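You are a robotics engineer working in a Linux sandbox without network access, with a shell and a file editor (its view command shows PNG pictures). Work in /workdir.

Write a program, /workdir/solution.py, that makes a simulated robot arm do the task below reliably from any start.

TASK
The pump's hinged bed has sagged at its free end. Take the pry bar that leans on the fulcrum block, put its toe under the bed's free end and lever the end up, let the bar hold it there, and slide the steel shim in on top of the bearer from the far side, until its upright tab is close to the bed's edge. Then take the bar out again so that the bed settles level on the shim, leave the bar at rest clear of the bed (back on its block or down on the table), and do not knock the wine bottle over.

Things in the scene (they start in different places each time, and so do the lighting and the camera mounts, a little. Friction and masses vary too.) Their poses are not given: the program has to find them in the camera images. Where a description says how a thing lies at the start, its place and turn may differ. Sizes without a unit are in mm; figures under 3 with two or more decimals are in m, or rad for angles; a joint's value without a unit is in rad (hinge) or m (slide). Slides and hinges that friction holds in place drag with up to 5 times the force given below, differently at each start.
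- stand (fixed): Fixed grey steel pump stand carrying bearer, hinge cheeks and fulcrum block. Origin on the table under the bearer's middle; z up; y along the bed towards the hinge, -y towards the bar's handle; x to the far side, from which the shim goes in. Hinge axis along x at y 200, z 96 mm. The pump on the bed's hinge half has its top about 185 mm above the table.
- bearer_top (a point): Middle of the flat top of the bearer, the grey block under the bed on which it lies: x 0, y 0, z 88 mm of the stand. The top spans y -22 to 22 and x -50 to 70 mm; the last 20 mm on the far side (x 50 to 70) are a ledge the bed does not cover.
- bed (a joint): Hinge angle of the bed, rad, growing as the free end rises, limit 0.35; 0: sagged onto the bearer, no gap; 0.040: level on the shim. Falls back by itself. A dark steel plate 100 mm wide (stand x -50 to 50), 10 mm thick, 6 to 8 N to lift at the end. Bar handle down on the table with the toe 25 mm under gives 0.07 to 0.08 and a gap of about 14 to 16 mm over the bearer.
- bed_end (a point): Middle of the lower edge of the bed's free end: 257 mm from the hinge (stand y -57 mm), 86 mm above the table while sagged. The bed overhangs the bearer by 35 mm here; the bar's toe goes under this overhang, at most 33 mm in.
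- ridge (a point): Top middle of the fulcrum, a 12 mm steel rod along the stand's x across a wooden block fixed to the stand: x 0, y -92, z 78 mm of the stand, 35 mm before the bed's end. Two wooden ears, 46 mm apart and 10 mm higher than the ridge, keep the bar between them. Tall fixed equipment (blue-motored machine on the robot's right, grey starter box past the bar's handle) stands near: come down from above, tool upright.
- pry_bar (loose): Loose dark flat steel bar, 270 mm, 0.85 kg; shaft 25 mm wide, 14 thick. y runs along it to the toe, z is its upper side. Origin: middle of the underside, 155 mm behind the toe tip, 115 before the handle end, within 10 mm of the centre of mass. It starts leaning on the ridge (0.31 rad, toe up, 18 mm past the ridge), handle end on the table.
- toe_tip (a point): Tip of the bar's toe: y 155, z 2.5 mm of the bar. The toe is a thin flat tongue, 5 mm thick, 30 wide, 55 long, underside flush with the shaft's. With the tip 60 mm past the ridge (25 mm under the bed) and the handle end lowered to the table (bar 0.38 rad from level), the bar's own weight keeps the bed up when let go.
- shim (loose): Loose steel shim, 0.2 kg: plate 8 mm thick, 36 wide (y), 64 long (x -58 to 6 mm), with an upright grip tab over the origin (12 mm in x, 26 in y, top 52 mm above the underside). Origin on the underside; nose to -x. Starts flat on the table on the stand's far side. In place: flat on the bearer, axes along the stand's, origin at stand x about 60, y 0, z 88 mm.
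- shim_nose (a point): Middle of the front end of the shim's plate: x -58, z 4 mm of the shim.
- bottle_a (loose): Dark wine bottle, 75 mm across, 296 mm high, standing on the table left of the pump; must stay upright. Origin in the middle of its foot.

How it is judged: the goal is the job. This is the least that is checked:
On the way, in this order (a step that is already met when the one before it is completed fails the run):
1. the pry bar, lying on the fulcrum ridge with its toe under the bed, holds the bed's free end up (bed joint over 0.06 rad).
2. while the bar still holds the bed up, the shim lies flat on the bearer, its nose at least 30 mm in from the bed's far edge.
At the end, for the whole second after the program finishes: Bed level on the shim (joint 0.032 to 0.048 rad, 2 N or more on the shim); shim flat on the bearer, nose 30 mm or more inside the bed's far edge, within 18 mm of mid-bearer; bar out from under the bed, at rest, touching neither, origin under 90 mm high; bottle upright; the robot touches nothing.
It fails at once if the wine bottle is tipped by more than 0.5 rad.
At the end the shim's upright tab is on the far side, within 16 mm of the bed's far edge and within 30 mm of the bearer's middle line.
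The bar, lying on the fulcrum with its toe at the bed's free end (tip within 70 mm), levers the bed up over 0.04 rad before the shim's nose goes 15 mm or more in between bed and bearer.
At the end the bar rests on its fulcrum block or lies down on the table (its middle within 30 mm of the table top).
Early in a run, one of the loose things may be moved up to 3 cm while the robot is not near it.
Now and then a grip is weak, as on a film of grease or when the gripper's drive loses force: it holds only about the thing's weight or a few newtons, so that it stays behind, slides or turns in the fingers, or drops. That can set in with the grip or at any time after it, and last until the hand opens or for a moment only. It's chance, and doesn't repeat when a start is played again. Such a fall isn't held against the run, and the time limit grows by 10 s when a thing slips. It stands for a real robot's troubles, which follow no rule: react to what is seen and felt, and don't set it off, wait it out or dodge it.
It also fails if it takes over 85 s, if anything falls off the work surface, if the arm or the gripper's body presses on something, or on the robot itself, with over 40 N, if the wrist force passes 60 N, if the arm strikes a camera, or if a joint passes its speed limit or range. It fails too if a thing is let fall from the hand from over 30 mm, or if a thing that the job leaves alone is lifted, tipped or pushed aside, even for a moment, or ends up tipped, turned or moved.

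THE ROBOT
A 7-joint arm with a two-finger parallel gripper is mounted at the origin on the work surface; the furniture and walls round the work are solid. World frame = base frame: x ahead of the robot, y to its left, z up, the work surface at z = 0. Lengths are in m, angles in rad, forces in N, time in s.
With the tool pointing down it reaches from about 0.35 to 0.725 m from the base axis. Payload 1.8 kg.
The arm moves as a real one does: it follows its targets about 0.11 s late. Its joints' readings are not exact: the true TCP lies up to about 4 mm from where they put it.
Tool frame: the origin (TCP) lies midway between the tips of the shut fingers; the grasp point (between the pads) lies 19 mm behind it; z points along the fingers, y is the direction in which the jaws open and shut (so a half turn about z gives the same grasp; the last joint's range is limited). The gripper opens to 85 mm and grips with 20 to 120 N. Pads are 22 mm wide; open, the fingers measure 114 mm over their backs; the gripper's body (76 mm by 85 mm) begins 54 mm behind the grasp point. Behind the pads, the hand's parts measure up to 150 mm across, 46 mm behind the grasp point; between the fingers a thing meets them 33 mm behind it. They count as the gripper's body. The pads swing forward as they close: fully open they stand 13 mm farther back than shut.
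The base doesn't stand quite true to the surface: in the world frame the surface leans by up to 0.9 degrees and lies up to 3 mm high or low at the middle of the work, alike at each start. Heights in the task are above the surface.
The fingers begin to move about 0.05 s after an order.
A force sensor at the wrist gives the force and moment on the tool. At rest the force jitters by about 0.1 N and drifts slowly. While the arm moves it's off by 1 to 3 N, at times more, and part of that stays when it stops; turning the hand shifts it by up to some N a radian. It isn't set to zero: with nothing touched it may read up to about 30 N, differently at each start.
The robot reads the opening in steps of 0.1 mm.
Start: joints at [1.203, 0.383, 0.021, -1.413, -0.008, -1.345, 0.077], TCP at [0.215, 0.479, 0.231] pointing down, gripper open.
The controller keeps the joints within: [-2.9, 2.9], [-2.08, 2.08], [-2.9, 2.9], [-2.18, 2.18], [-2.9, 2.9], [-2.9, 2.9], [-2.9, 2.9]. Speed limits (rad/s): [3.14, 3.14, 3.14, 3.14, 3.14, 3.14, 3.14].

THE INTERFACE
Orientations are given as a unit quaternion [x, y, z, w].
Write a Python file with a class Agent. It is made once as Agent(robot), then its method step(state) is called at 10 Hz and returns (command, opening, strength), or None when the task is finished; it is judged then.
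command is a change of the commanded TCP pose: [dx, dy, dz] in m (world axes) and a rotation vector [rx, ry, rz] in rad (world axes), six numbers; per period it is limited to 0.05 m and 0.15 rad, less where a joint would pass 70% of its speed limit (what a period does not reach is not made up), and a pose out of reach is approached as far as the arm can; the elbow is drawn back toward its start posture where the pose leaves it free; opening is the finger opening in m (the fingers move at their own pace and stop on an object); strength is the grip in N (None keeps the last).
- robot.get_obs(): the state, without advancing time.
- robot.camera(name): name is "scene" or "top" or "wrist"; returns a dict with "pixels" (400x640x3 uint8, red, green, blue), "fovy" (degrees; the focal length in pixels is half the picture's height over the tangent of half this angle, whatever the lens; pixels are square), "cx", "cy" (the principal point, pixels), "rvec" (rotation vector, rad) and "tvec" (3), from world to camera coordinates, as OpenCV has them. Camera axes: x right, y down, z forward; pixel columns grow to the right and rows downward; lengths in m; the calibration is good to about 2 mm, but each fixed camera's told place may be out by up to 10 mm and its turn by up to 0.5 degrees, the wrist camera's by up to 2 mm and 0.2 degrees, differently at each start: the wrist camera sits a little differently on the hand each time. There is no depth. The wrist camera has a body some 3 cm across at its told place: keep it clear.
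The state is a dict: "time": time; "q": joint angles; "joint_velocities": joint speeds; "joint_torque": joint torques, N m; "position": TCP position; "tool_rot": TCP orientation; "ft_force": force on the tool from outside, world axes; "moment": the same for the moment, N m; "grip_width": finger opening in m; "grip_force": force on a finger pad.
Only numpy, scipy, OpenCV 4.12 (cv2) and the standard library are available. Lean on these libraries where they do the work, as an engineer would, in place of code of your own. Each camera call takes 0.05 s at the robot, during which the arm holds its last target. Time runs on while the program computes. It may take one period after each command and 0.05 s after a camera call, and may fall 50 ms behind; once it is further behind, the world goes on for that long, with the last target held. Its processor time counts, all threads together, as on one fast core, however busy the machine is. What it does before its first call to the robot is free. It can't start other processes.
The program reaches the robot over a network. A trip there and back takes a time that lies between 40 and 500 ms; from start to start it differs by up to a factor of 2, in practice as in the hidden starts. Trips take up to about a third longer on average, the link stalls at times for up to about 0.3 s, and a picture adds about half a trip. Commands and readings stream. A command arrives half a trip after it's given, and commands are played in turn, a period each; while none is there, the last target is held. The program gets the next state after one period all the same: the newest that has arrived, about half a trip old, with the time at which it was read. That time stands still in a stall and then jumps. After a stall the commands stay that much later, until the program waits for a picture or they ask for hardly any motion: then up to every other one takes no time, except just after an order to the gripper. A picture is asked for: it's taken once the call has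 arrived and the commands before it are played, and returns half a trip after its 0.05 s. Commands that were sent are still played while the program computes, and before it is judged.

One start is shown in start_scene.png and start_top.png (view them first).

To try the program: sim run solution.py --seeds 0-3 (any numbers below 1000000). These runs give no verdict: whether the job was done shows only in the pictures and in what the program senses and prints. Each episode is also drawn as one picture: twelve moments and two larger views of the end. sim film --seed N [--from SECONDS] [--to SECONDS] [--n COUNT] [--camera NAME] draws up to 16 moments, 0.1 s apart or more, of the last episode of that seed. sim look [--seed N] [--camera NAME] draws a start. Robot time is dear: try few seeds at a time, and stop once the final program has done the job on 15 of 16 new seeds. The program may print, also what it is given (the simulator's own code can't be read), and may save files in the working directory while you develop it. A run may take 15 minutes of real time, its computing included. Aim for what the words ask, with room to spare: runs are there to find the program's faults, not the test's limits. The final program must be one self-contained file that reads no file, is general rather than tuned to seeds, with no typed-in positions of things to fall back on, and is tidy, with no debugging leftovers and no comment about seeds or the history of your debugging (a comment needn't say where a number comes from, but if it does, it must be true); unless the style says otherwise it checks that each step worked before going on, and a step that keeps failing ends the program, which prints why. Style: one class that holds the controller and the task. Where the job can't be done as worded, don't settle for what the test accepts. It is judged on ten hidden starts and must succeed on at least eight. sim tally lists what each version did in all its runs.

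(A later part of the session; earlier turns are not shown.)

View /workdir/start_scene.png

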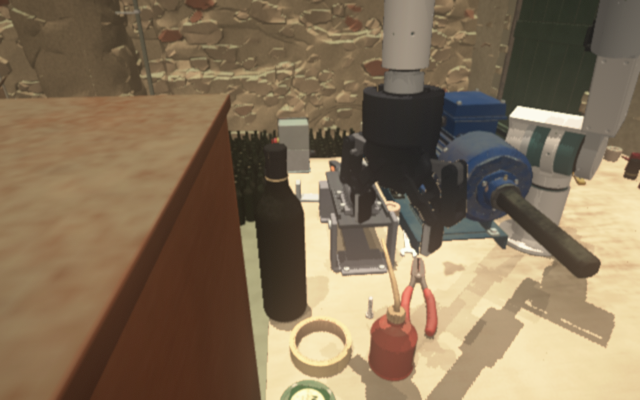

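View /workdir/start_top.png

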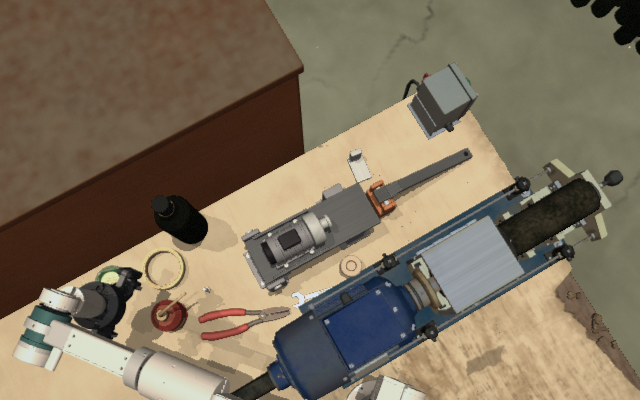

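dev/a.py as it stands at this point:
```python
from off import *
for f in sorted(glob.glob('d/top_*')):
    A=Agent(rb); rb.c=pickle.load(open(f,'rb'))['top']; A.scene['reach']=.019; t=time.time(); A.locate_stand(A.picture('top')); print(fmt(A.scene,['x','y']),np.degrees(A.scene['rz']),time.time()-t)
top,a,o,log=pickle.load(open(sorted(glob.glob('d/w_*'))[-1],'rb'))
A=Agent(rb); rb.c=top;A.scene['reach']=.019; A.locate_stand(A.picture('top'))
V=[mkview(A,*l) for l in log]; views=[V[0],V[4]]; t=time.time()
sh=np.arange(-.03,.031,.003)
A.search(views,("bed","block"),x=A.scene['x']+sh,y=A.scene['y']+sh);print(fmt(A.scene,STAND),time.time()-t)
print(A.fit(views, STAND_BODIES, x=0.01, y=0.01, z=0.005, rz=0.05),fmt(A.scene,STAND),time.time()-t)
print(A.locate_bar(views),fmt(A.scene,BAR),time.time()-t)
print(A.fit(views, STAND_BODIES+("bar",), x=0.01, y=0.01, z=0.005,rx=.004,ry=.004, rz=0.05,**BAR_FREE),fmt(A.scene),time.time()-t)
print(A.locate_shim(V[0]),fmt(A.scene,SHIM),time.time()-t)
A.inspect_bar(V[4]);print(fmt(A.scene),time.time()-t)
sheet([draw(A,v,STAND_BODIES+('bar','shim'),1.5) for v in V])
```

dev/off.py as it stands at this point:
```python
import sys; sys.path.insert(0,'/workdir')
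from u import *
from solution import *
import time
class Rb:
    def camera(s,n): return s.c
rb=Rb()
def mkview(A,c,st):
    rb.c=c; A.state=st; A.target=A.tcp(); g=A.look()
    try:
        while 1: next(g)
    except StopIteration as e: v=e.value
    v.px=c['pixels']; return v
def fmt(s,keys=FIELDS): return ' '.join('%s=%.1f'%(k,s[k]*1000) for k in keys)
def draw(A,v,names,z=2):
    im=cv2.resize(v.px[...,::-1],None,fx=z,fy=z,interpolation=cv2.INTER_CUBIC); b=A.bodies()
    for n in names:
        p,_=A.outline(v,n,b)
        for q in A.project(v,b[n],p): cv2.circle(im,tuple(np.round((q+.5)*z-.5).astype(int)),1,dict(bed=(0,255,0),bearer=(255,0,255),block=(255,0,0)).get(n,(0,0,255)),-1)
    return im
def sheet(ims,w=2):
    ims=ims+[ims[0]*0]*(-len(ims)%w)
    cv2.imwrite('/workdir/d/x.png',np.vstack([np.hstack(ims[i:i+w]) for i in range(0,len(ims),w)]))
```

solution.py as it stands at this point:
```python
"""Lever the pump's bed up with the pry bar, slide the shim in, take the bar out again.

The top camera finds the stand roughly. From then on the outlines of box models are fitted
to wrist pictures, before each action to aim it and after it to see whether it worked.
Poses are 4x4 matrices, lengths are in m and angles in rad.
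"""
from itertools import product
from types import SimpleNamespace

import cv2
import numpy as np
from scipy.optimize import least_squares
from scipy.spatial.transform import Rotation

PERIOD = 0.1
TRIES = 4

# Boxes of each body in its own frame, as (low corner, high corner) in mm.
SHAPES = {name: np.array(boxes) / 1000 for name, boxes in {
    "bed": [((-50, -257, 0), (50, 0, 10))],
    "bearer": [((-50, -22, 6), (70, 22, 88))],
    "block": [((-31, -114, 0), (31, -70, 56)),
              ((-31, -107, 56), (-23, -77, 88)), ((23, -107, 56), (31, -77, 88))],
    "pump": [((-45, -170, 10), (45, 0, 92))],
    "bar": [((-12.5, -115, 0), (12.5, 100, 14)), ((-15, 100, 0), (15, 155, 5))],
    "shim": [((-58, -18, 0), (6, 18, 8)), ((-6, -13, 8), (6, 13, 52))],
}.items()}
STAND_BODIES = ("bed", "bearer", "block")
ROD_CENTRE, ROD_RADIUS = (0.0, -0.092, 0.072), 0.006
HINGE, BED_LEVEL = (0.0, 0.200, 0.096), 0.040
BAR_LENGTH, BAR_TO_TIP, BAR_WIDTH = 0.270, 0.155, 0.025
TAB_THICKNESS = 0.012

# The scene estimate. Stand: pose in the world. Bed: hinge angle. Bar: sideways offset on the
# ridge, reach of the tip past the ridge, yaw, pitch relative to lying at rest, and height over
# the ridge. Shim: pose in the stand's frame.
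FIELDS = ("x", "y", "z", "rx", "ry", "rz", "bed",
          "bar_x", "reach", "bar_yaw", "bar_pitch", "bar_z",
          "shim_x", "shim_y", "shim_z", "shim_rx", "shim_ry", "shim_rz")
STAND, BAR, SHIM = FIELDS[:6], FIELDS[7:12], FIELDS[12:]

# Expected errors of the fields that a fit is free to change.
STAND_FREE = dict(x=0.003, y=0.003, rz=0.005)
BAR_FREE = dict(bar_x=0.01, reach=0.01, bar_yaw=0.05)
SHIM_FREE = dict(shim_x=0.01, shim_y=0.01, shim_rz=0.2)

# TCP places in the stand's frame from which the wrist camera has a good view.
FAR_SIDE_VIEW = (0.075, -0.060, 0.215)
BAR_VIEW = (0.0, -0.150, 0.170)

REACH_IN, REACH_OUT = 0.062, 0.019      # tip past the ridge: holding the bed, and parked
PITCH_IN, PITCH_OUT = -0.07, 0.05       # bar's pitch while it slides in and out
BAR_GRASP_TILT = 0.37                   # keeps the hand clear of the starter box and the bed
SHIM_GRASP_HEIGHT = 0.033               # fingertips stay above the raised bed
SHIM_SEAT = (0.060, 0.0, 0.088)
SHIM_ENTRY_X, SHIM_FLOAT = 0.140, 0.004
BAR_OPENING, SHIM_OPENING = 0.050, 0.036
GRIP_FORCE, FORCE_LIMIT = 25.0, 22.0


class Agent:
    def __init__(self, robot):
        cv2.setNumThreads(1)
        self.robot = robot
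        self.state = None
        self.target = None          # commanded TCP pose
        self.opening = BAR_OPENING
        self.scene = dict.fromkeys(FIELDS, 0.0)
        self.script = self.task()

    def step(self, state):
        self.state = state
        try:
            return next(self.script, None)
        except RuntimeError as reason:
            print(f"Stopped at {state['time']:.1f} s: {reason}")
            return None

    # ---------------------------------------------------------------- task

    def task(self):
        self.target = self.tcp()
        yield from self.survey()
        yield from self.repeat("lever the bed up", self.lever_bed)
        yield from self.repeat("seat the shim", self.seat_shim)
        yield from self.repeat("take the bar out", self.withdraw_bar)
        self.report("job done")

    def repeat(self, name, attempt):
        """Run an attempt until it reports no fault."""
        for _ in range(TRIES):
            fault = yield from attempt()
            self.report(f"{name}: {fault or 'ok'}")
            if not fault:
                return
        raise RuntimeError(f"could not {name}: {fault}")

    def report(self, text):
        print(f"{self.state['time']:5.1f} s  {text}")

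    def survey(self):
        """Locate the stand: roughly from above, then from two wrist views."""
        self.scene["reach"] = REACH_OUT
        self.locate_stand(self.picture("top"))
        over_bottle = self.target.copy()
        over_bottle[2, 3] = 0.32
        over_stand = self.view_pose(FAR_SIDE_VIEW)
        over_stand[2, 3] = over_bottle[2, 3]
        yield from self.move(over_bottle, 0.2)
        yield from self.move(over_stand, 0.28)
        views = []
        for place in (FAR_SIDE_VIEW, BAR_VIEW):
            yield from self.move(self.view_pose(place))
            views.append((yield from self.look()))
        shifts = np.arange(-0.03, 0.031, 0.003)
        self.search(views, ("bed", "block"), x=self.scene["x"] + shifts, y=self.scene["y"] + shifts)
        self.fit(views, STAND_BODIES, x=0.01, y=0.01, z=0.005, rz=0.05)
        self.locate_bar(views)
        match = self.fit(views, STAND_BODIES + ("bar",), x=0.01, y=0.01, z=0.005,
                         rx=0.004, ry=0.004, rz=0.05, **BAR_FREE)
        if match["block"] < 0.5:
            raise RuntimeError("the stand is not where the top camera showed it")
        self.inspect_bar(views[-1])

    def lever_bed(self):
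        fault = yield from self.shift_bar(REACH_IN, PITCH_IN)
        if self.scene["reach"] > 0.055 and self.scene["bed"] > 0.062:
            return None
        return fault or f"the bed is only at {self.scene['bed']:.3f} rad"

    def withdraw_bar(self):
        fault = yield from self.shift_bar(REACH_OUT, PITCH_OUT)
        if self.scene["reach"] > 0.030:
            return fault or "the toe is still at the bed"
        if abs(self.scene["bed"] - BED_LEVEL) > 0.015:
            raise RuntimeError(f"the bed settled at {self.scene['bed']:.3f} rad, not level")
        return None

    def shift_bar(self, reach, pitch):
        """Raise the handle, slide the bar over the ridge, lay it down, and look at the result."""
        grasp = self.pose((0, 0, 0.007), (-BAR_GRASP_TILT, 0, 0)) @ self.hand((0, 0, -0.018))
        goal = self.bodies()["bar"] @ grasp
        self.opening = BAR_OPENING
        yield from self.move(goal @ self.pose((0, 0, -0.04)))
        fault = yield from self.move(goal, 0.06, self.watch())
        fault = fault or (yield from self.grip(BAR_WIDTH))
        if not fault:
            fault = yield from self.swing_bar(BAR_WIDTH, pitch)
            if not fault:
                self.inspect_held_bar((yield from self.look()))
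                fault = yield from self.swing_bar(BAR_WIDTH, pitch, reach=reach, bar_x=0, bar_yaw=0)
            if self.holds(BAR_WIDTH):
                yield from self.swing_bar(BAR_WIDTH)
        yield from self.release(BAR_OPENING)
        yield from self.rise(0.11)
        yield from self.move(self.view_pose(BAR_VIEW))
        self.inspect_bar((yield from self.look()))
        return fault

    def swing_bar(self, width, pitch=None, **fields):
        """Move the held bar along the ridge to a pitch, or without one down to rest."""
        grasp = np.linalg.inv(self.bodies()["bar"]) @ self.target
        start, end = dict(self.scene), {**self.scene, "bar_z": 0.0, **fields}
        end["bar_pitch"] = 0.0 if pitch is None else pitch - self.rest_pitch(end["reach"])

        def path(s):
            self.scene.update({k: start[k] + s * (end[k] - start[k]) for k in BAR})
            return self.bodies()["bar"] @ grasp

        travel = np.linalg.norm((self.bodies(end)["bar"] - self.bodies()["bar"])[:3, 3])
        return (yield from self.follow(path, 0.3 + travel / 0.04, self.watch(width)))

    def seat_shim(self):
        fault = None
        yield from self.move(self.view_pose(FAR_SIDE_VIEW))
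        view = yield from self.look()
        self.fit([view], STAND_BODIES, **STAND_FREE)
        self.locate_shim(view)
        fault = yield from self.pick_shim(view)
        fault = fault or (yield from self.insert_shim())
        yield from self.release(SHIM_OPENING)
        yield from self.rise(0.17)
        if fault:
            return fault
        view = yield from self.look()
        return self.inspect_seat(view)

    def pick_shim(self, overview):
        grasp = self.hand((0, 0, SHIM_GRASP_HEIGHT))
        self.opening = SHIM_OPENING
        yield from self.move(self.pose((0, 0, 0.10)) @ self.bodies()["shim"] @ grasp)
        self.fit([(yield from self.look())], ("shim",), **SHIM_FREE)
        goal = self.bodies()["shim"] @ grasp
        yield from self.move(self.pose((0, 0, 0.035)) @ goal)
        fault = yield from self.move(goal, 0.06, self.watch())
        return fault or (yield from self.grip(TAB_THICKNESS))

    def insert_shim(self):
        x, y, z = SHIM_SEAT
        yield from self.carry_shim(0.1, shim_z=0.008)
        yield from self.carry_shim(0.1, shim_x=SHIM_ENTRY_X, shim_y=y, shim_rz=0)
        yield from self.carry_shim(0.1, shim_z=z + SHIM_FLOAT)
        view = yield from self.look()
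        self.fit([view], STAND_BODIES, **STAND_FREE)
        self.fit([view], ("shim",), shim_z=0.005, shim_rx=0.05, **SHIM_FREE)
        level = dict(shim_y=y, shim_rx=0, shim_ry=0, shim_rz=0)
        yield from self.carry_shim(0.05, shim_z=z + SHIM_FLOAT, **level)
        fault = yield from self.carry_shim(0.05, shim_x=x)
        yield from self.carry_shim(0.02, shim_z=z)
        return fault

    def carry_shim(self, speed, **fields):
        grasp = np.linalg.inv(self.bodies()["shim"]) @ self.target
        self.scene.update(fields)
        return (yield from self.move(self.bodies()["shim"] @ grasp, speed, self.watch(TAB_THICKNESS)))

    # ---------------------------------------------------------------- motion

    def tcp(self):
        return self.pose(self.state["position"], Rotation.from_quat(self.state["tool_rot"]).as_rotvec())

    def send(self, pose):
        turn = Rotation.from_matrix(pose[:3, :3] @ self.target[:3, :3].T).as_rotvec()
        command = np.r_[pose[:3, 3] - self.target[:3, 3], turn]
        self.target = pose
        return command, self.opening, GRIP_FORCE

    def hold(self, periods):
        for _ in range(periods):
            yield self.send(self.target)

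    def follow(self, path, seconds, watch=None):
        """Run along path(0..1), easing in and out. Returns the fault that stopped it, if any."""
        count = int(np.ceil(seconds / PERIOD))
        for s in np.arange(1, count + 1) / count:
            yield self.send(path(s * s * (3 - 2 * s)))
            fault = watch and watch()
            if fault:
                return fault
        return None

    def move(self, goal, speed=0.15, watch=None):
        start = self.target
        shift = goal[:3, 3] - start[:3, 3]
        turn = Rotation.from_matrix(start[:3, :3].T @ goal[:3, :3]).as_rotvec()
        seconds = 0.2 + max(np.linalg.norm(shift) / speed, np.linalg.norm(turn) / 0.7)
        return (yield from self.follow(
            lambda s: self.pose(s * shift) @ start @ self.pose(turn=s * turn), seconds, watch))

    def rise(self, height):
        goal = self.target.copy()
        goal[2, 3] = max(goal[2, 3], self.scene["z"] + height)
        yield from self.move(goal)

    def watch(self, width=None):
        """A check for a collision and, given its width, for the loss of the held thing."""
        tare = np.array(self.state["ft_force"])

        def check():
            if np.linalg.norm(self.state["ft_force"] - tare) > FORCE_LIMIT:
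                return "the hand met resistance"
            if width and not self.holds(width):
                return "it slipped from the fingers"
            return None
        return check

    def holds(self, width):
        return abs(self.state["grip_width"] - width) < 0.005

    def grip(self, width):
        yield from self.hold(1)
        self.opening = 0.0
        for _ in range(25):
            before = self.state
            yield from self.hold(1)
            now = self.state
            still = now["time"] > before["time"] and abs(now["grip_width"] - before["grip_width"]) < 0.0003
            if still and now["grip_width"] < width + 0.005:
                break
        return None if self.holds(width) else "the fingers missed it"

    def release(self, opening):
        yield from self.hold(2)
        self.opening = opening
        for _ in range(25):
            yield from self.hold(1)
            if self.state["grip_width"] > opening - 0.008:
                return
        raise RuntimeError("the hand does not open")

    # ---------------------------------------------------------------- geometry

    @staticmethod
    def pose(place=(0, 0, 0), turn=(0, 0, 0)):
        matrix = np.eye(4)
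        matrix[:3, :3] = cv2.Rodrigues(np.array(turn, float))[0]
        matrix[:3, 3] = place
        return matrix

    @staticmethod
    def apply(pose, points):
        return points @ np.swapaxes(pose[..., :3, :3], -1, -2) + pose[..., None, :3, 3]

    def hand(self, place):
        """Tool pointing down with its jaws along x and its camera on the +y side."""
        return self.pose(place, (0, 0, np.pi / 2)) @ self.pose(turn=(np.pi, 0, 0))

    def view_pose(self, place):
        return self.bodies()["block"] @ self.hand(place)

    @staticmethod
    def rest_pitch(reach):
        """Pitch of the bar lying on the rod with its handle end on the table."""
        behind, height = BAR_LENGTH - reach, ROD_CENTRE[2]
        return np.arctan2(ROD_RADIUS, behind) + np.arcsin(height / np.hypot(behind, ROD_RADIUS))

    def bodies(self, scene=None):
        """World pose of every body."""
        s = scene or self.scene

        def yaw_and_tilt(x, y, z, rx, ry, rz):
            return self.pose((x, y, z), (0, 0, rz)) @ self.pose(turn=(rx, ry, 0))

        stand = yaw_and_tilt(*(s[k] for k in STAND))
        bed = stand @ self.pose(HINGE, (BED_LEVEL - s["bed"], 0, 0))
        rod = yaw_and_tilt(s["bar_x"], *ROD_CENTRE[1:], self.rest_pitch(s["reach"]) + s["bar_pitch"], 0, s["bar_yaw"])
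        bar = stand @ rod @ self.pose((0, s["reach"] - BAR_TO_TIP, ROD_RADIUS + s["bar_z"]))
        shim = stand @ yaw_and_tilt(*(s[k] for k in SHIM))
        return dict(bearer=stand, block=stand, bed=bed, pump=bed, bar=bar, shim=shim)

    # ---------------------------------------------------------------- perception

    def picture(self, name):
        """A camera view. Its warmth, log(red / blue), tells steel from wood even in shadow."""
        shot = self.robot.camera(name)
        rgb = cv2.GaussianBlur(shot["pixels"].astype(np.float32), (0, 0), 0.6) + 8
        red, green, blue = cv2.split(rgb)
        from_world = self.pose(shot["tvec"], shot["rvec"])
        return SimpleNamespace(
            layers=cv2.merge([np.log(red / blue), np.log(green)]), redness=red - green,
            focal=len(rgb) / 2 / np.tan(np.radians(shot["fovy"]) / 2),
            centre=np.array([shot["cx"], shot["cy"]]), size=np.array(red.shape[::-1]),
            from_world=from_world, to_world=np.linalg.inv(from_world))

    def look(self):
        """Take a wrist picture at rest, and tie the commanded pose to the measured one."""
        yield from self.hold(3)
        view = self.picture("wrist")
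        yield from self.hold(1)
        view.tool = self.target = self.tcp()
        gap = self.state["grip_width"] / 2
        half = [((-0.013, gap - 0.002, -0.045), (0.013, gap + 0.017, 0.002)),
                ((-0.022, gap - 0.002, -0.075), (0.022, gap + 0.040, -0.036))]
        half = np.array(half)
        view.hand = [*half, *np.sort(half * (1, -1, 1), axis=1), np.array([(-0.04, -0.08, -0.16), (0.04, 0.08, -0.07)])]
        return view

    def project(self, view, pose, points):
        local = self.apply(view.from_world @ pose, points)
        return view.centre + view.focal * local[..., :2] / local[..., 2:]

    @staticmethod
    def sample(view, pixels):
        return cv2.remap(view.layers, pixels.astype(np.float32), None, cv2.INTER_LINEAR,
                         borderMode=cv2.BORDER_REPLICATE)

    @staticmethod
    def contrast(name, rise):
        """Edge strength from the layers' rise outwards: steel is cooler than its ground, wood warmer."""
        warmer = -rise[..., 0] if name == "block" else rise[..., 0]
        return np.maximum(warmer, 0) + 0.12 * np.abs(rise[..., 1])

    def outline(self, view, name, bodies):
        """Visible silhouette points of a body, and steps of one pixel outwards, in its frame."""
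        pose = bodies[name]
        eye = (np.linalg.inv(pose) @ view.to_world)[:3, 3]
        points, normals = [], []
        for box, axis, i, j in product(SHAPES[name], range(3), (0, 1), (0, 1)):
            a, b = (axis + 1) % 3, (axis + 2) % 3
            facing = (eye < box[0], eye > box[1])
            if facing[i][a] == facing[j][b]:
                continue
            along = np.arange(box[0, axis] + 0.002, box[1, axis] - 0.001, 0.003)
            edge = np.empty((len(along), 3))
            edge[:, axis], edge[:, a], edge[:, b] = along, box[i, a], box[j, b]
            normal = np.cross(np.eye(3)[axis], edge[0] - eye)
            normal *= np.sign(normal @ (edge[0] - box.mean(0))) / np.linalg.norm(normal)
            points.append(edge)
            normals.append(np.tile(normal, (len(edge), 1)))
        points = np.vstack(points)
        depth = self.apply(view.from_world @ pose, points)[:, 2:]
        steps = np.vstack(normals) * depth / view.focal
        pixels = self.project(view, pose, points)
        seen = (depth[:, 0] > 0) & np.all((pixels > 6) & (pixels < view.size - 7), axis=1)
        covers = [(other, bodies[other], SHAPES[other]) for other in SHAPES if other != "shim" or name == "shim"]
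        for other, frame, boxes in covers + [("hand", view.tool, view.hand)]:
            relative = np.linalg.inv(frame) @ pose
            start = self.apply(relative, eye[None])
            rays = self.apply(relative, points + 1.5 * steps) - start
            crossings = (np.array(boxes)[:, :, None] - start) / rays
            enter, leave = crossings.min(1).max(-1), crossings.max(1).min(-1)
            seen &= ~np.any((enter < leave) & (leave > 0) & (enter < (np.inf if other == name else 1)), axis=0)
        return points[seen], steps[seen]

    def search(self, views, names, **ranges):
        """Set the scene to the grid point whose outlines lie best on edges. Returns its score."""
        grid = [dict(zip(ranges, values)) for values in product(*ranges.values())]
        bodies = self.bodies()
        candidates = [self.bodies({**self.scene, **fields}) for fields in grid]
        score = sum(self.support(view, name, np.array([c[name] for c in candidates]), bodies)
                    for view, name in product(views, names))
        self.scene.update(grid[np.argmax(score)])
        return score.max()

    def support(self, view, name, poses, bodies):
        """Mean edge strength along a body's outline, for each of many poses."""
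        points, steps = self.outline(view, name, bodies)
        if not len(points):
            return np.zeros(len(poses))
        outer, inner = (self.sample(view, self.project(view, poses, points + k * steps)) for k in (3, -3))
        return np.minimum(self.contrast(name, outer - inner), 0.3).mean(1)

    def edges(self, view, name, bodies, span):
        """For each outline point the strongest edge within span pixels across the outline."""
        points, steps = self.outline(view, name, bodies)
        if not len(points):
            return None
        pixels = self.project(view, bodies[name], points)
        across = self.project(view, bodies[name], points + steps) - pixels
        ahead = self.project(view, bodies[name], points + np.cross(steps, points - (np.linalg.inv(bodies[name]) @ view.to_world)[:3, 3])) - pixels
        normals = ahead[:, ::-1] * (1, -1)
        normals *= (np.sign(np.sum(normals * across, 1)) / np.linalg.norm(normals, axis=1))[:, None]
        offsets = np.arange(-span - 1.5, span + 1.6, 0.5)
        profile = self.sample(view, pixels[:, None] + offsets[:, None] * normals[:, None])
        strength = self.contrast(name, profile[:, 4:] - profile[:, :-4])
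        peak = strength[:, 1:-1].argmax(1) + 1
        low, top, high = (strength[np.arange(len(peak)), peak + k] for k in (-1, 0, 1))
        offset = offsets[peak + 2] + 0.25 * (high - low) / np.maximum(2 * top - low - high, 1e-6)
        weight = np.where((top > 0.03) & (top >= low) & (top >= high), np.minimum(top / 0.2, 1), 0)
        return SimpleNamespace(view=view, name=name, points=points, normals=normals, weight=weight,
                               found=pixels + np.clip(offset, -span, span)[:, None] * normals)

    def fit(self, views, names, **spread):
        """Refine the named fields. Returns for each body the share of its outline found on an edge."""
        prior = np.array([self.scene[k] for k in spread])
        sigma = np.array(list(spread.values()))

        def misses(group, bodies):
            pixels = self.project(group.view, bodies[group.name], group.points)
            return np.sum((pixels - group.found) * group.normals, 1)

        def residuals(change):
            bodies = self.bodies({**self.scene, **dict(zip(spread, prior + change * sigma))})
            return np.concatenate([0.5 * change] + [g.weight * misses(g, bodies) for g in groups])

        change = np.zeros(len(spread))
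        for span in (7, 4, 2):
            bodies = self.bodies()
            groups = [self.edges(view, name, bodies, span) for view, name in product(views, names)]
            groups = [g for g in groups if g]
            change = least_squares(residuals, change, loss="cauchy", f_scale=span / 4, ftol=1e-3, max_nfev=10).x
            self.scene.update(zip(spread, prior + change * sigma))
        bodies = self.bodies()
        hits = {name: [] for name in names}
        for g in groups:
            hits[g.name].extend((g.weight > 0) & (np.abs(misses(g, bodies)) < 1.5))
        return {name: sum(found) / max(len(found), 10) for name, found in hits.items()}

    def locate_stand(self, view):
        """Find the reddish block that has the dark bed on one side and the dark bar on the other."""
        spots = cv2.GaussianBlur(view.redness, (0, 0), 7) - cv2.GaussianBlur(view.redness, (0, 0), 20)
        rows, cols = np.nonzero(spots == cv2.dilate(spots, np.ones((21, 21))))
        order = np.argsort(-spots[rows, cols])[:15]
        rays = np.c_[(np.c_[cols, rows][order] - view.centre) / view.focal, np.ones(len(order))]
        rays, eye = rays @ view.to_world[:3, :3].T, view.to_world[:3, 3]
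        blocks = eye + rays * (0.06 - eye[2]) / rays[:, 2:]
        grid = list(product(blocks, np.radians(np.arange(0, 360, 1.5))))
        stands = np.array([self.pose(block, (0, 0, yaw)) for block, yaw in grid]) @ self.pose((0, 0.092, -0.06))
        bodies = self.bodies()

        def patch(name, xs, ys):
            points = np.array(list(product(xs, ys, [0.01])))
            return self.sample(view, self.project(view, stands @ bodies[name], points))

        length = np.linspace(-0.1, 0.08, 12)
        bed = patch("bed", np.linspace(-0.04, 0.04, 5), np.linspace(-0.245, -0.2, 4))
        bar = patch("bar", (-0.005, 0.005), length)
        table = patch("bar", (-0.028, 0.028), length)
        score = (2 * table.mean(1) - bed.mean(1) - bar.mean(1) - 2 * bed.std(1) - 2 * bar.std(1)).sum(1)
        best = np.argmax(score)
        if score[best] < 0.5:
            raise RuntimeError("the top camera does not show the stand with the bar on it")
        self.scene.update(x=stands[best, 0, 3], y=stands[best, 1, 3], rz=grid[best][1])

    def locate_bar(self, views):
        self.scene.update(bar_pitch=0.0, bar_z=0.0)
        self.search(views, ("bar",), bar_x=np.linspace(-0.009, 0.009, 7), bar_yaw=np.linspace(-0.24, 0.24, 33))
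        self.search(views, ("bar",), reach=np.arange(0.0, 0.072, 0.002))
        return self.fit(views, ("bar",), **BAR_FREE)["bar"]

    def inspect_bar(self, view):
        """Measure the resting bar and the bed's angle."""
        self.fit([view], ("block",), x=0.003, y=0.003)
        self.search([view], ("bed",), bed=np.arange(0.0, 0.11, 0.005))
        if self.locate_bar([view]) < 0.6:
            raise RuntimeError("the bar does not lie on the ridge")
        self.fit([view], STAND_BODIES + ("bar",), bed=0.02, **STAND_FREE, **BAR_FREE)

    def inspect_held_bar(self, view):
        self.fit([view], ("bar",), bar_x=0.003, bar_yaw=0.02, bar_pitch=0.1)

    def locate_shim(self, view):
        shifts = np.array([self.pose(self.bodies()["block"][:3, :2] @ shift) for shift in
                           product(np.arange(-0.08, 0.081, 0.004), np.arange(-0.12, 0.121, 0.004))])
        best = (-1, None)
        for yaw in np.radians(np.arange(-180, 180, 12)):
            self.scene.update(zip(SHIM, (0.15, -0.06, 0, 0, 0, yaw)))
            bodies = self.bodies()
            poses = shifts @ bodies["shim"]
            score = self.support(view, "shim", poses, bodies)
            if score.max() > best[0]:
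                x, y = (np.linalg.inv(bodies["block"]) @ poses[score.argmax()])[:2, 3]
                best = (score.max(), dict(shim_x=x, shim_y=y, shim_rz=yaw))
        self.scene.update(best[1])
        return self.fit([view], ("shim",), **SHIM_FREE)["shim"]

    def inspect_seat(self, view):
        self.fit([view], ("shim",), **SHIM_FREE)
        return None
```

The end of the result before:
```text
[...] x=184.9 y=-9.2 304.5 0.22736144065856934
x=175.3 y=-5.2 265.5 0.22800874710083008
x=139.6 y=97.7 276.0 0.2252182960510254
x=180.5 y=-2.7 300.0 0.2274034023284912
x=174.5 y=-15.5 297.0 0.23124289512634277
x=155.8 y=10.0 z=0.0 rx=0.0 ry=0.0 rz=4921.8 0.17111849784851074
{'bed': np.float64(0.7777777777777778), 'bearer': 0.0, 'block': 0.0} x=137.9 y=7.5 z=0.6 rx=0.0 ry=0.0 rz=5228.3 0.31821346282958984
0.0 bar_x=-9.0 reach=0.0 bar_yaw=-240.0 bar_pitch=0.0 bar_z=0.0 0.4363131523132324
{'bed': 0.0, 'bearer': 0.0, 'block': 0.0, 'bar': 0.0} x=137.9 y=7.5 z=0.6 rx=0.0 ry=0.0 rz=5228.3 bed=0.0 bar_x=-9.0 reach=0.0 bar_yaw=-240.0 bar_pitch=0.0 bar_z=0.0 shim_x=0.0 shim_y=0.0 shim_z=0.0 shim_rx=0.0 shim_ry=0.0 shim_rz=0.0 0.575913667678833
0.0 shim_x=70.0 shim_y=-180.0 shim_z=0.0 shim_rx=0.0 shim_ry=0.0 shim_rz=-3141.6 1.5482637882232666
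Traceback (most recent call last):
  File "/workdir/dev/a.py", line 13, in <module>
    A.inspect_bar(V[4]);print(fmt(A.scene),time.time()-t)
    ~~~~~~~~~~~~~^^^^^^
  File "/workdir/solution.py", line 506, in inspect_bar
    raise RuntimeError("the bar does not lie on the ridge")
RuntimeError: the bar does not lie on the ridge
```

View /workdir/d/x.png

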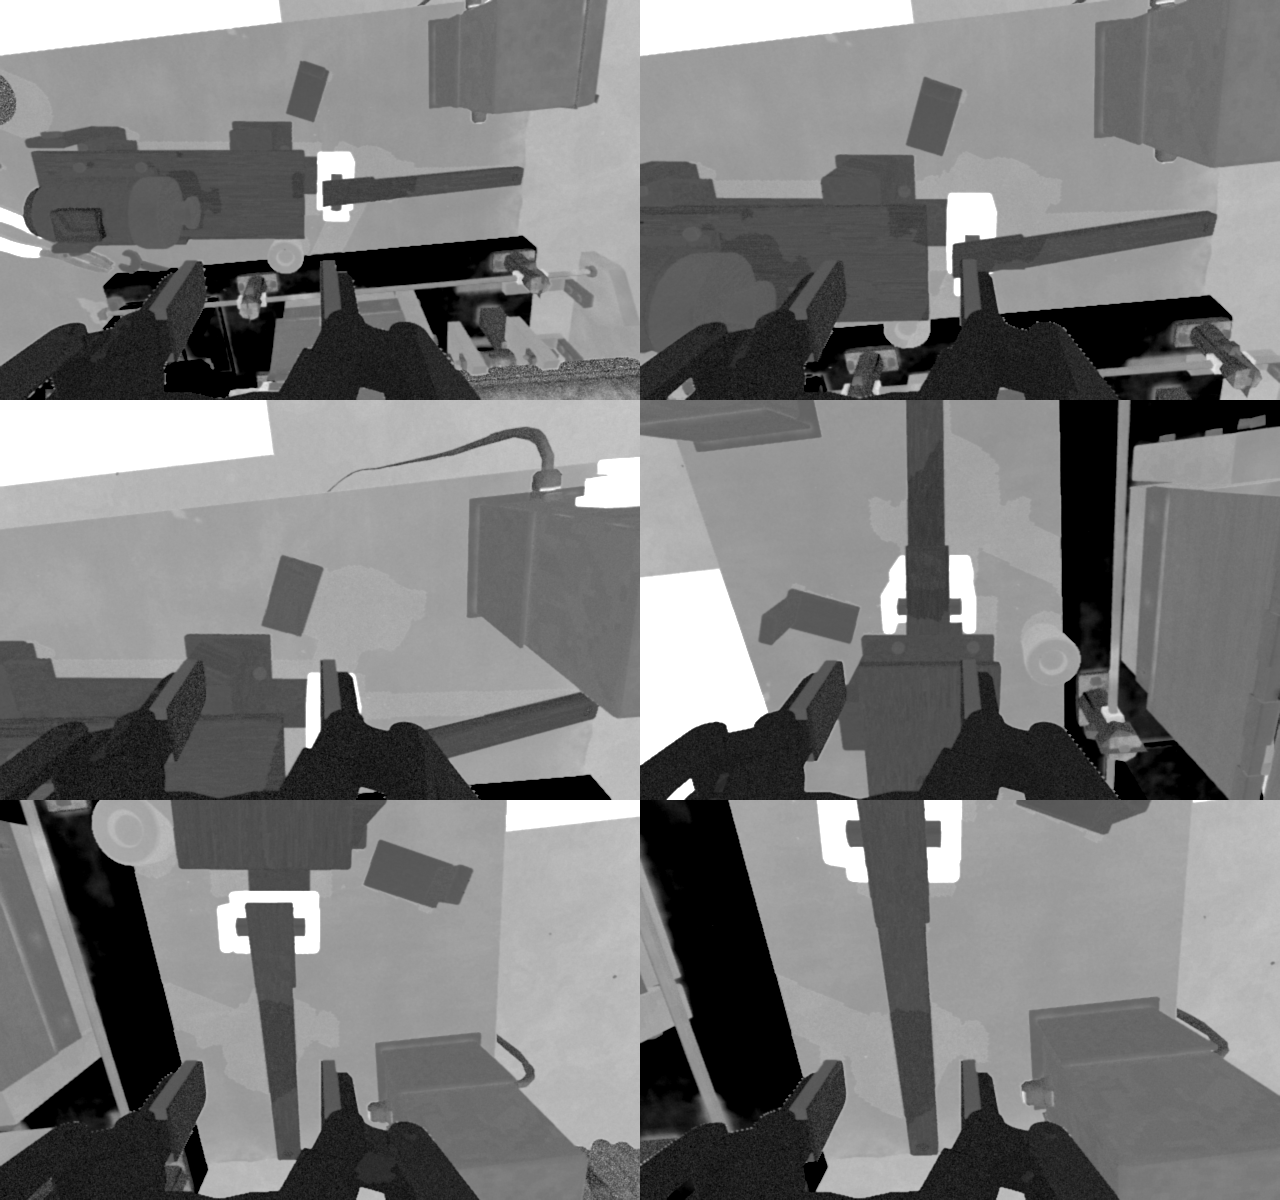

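```bash
cd /workdir; python3 - <<'E'
s=open('solution.py').read()
a=s.index('    def locate_stand'); b=s.index('    def locate_bar')
s=s[:a]+'''    def locate_stand(self, view):
        """Find the reddish block that has the dark bed on one side and the dark bar on the other."""
        spots = cv2.GaussianBlur(view.redness, (0, 0), 8) - cv2.GaussianBlur(view.redness, (0, 0), 40)
        rows, cols = np.nonzero(spots == cv2.dilate(spots, np.ones((21, 21))))
        pixels = np.c_[cols, rows][np.argsort(-spots[rows, cols])[:12]]
        rays = np.c_[(pixels - view.centre) / view.focal, np.ones(len(pixels))] @ view.to_world[:3, :3].T
        eye = view.to_world[:3, 3]
        blocks = eye + rays * (0.06 - eye[2]) / rays[:, 2:]
        turns = [self.pose(turn=(0, 0, yaw)) for yaw in np.radians(np.arange(0, 360, 2))]
        offsets = [self.pose((x, 0.092, -0.06)) for x in (-0.012, -0.006, 0, 0.006, 0.012)]
        stands = np.array([self.pose(block) for block in blocks])[:, None, None] @ np.array(turns)[:, None] @ offsets
        stands = stands.reshape(-1, 4, 4)
        bodies = self.bodies()

        def patch(name, xs, ys, z):
            points = np.array(list(product(xs, ys, [z])))
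            return self.sample(view, self.project(view, stands @ bodies[name], points))

        length = np.linspace(-0.1, 0.08, 10)
        bar, left, right = (patch("bar", [x], length, 0.01) for x in (0, -0.025, 0.025))
        bed = patch("bed", (-0.04, 0, 0.04), (-0.24, -0.2), 0.01)
        block = patch("block", (-0.027, 0.027), (-0.1, -0.084), 0.08)
        steel = np.concatenate([bar, bed], axis=1)
        stripe = np.clip(np.minimum(left, right) - bar, 0, 0.3).sum(2).mean(1)
        wood = np.clip(block[..., 0].mean(1) - steel[..., 0].mean(1), 0, 0.6)
        score = stripe + wood - steel.std(1).sum(1)
        best = stands[np.argmax(score)]
        if score.max() < 0.6:
            raise RuntimeError("the top camera does not show the stand with the bar on it")
        self.scene.update(x=best[0, 3], y=best[1, 3], rz=np.arctan2(best[1, 0], best[0, 0]))
        print("SC",score.max(),score[np.linalg.norm(stands[:,:2,3]-best[:2,3],axis=1)>.04].max())

'''+s[b:]
open('solution.py','w').write(s)
E
python3 dev/a.py
```

View /workdir/d/x.png

```text
SC 0.7790707 0.19587526
x=433.2 y=22.7 28.0 0.17147374153137207
Traceback (most recent call last):
  File "/workdir/dev/a.py", line 3, in <module>
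    A=Agent(rb); rb.c=pickle.load(open(f,'rb'))['top']; A.scene['reach']=.019; t=time.time(); A.locate_stand(A.picture('top')); print(fmt(A.scene,['x','y']),np.degrees(A.scene['rz']),time.time()-t)
                                                                                              ~~~~~~~~~~~~~~^^^^^^^^^^^^^^^^^^
  File "/workdir/solution.py", line 497, in locate_stand
    raise RuntimeError("the top camera does not show the stand with the bar on it")
RuntimeError: the top camera does not show the stand with the bar on it
```

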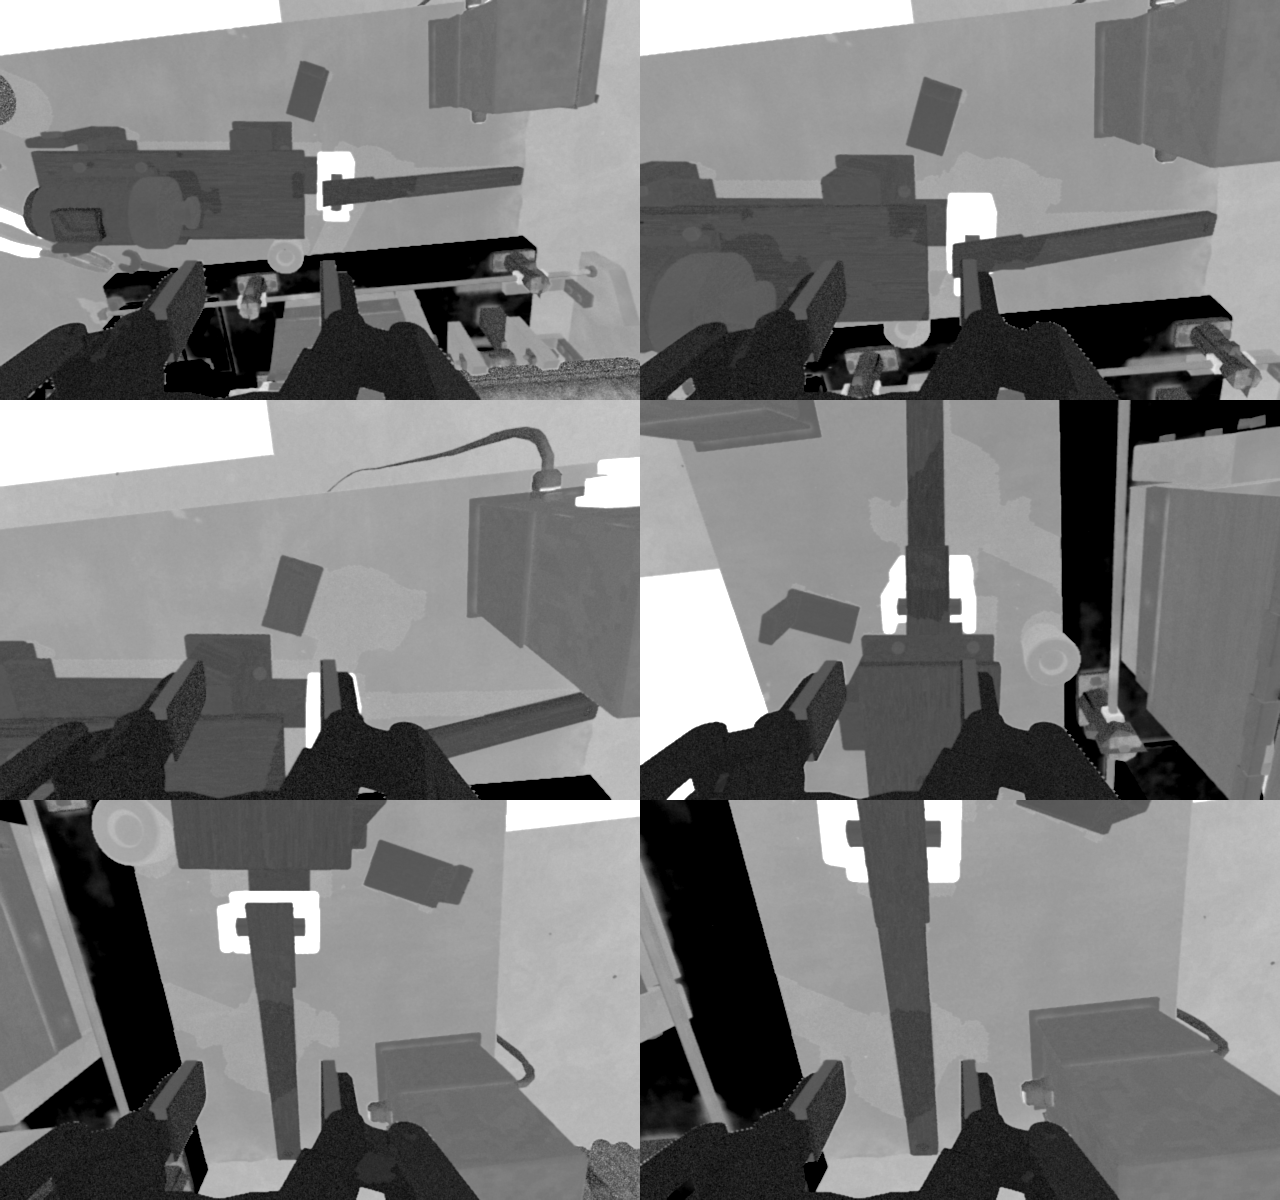

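```bash
cd /workdir; python3 - <<'E'
s=open('solution.py').read()
s=s.replace('''        spots = cv2.GaussianBlur(view.redness, (0, 0), 8) - cv2.GaussianBlur(view.redness, (0, 0), 40)
''','''        warmth = view.layers[..., 0]
        warm = (warmth > np.median(warmth) + 0.3).astype(np.float32)
        spots = cv2.GaussianBlur(warm, (0, 0), 8) - cv2.GaussianBlur(warm, (0, 0), 16)
''').replace(", redness=red - green","").replace("[:12]]","[:20]]")
open('solution.py','w').write(s)
E
cat > dev/b.py <<'E'
from off import *
ims=[]
for f in sorted(glob.glob('d/top_*')):
    A=Agent(rb); rb.c=pickle.load(open(f,'rb'))['top']; w=A.picture('top').layers[...,0]; ims.append(np.clip((w-np.median(w))*300+100,0,255).astype('u1')[100:300,260:560])
sheet(ims,4)
E
python3 dev/b.py; cp d/x.png d/y.png; python3 dev/a.py
```

View /workdir/d/y.png

```text
SC 1.0071347 0.39875793
x=441.6 y=31.3 24.000000000000004 0.43073129653930664
SC 1.0972296 0.460069
x=376.5 y=167.4 34.00000000000001 0.25771474838256836
SC 1.0332391 0.24820393
x=418.3 y=78.8 29.999999999999996 0.27632594108581543
SC 0.9362583 0.38003597
x=447.0 y=108.0 25.999999999999996 0.3042478561401367
SC 0.8868471 0.49315733
x=406.2 y=91.7 24.000000000000004 0.31866002082824707
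SC 0.83273774 0.38024795
x=404.0 y=94.9 29.999999999999996 0.2971186637878418
SC 0.92085326 0.48541373
x=385.3 y=154.9 29.999999999999996 0.27024245262145996
SC 0.9319787 0.39969814
x=438.6 y=79.4 28.0 0.25366973876953125
SC 0.9951034 0.41409463
x=387.0 y=131.1 32.0 0.21506762504577637
SC 0.9779803 0.5012909
x=405.1 y=119.3 32.0 0.24008607864379883
SC 0.89428943 0.22592908
x=426.5 y=72.4 25.999999999999996 0.25168848037719727
SC 1.0162274 0.49506918
x=407.4 y=83.4 24.000000000000004 0.23455548286437988
SC 1.0071347 0.39875793
x=450.6 y=22.3 z=0.0 rx=0.0 ry=0.0 rz=418.9 0.1397542953491211
{'bed': np.float64(0.7014925373134329), 'bearer': np.float64(0.5882352941176471), 'block': np.float64(0.6855895196506551)} x=449.2 y=21.1 z=2.6 rx=0.0 ry=0.0 rz=429.6 0.2836315631866455
0.5755627009646302 bar_x=0.1 reach=19.3 bar_yaw=-15.7 bar_pitch=0.0 bar_z=0.0 0.4882183074951172
{'bed': np.float64(0.7761194029850746), 'bearer': np.float64(0.5542168674698795), 'block': np.float64(0.7699115044247787), 'bar': np.float64(0.5436893203883495)} x=447.8 y=18.9 z=0.7 rx=-16.2 ry=23.2 rz=426.7 bed=0.0 bar_x=0.6 reach=19.3 bar_yaw=-1.1 bar_pitch=0.0 bar_z=0.0 shim_x=0.0 shim_y=0.0 shim_z=0.0 shim_rx=0.0 shim_ry=0.0 shim_rz=0.0 0.7564351558685303
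0.7051282051282052 shim_x=81.3 shim_y=-50.7 shim_z=0.0 shim_rx=0.0 shim_ry=0.0 shim_rz=2831.3 3.0154812335968018
x=448.2 y=19.2 z=0.7 rx=-16.2 ry=23.2 rz=426.7 bed=-17.2 bar_x=0.5 reach=19.3 bar_yaw=-5.8 bar_pitch=0.0 bar_z=0.0 shim_x=81.3 shim_y=-50.7 shim_z=0.0 shim_rx=0.0 shim_ry=0.0 shim_rz=2831.3 3.286983013153076
```

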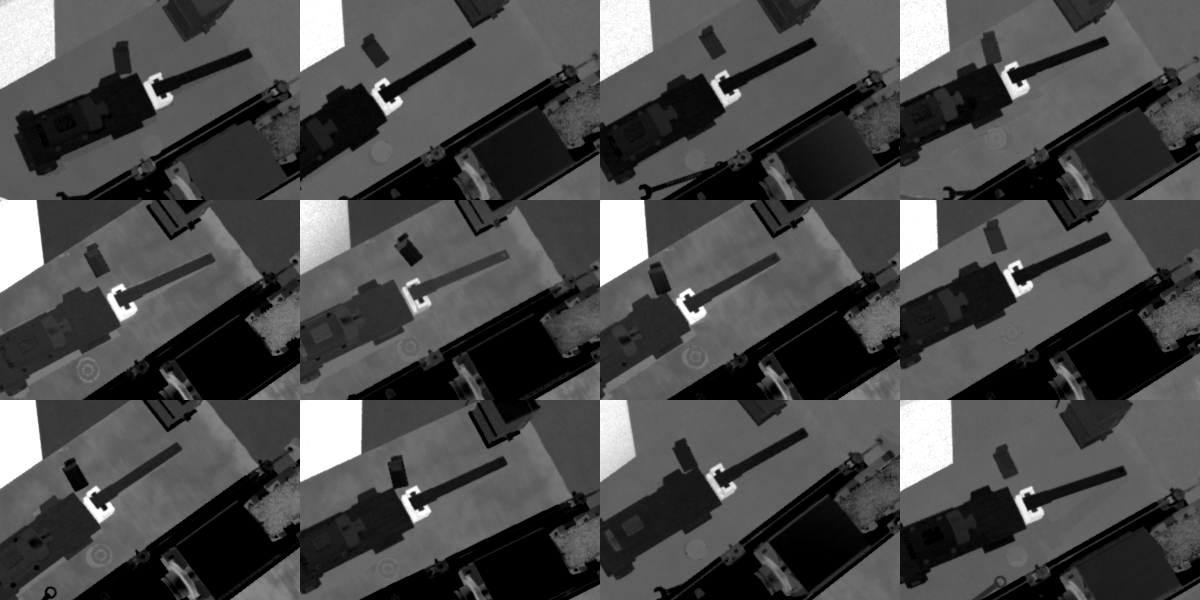

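View /workdir/d/x.png

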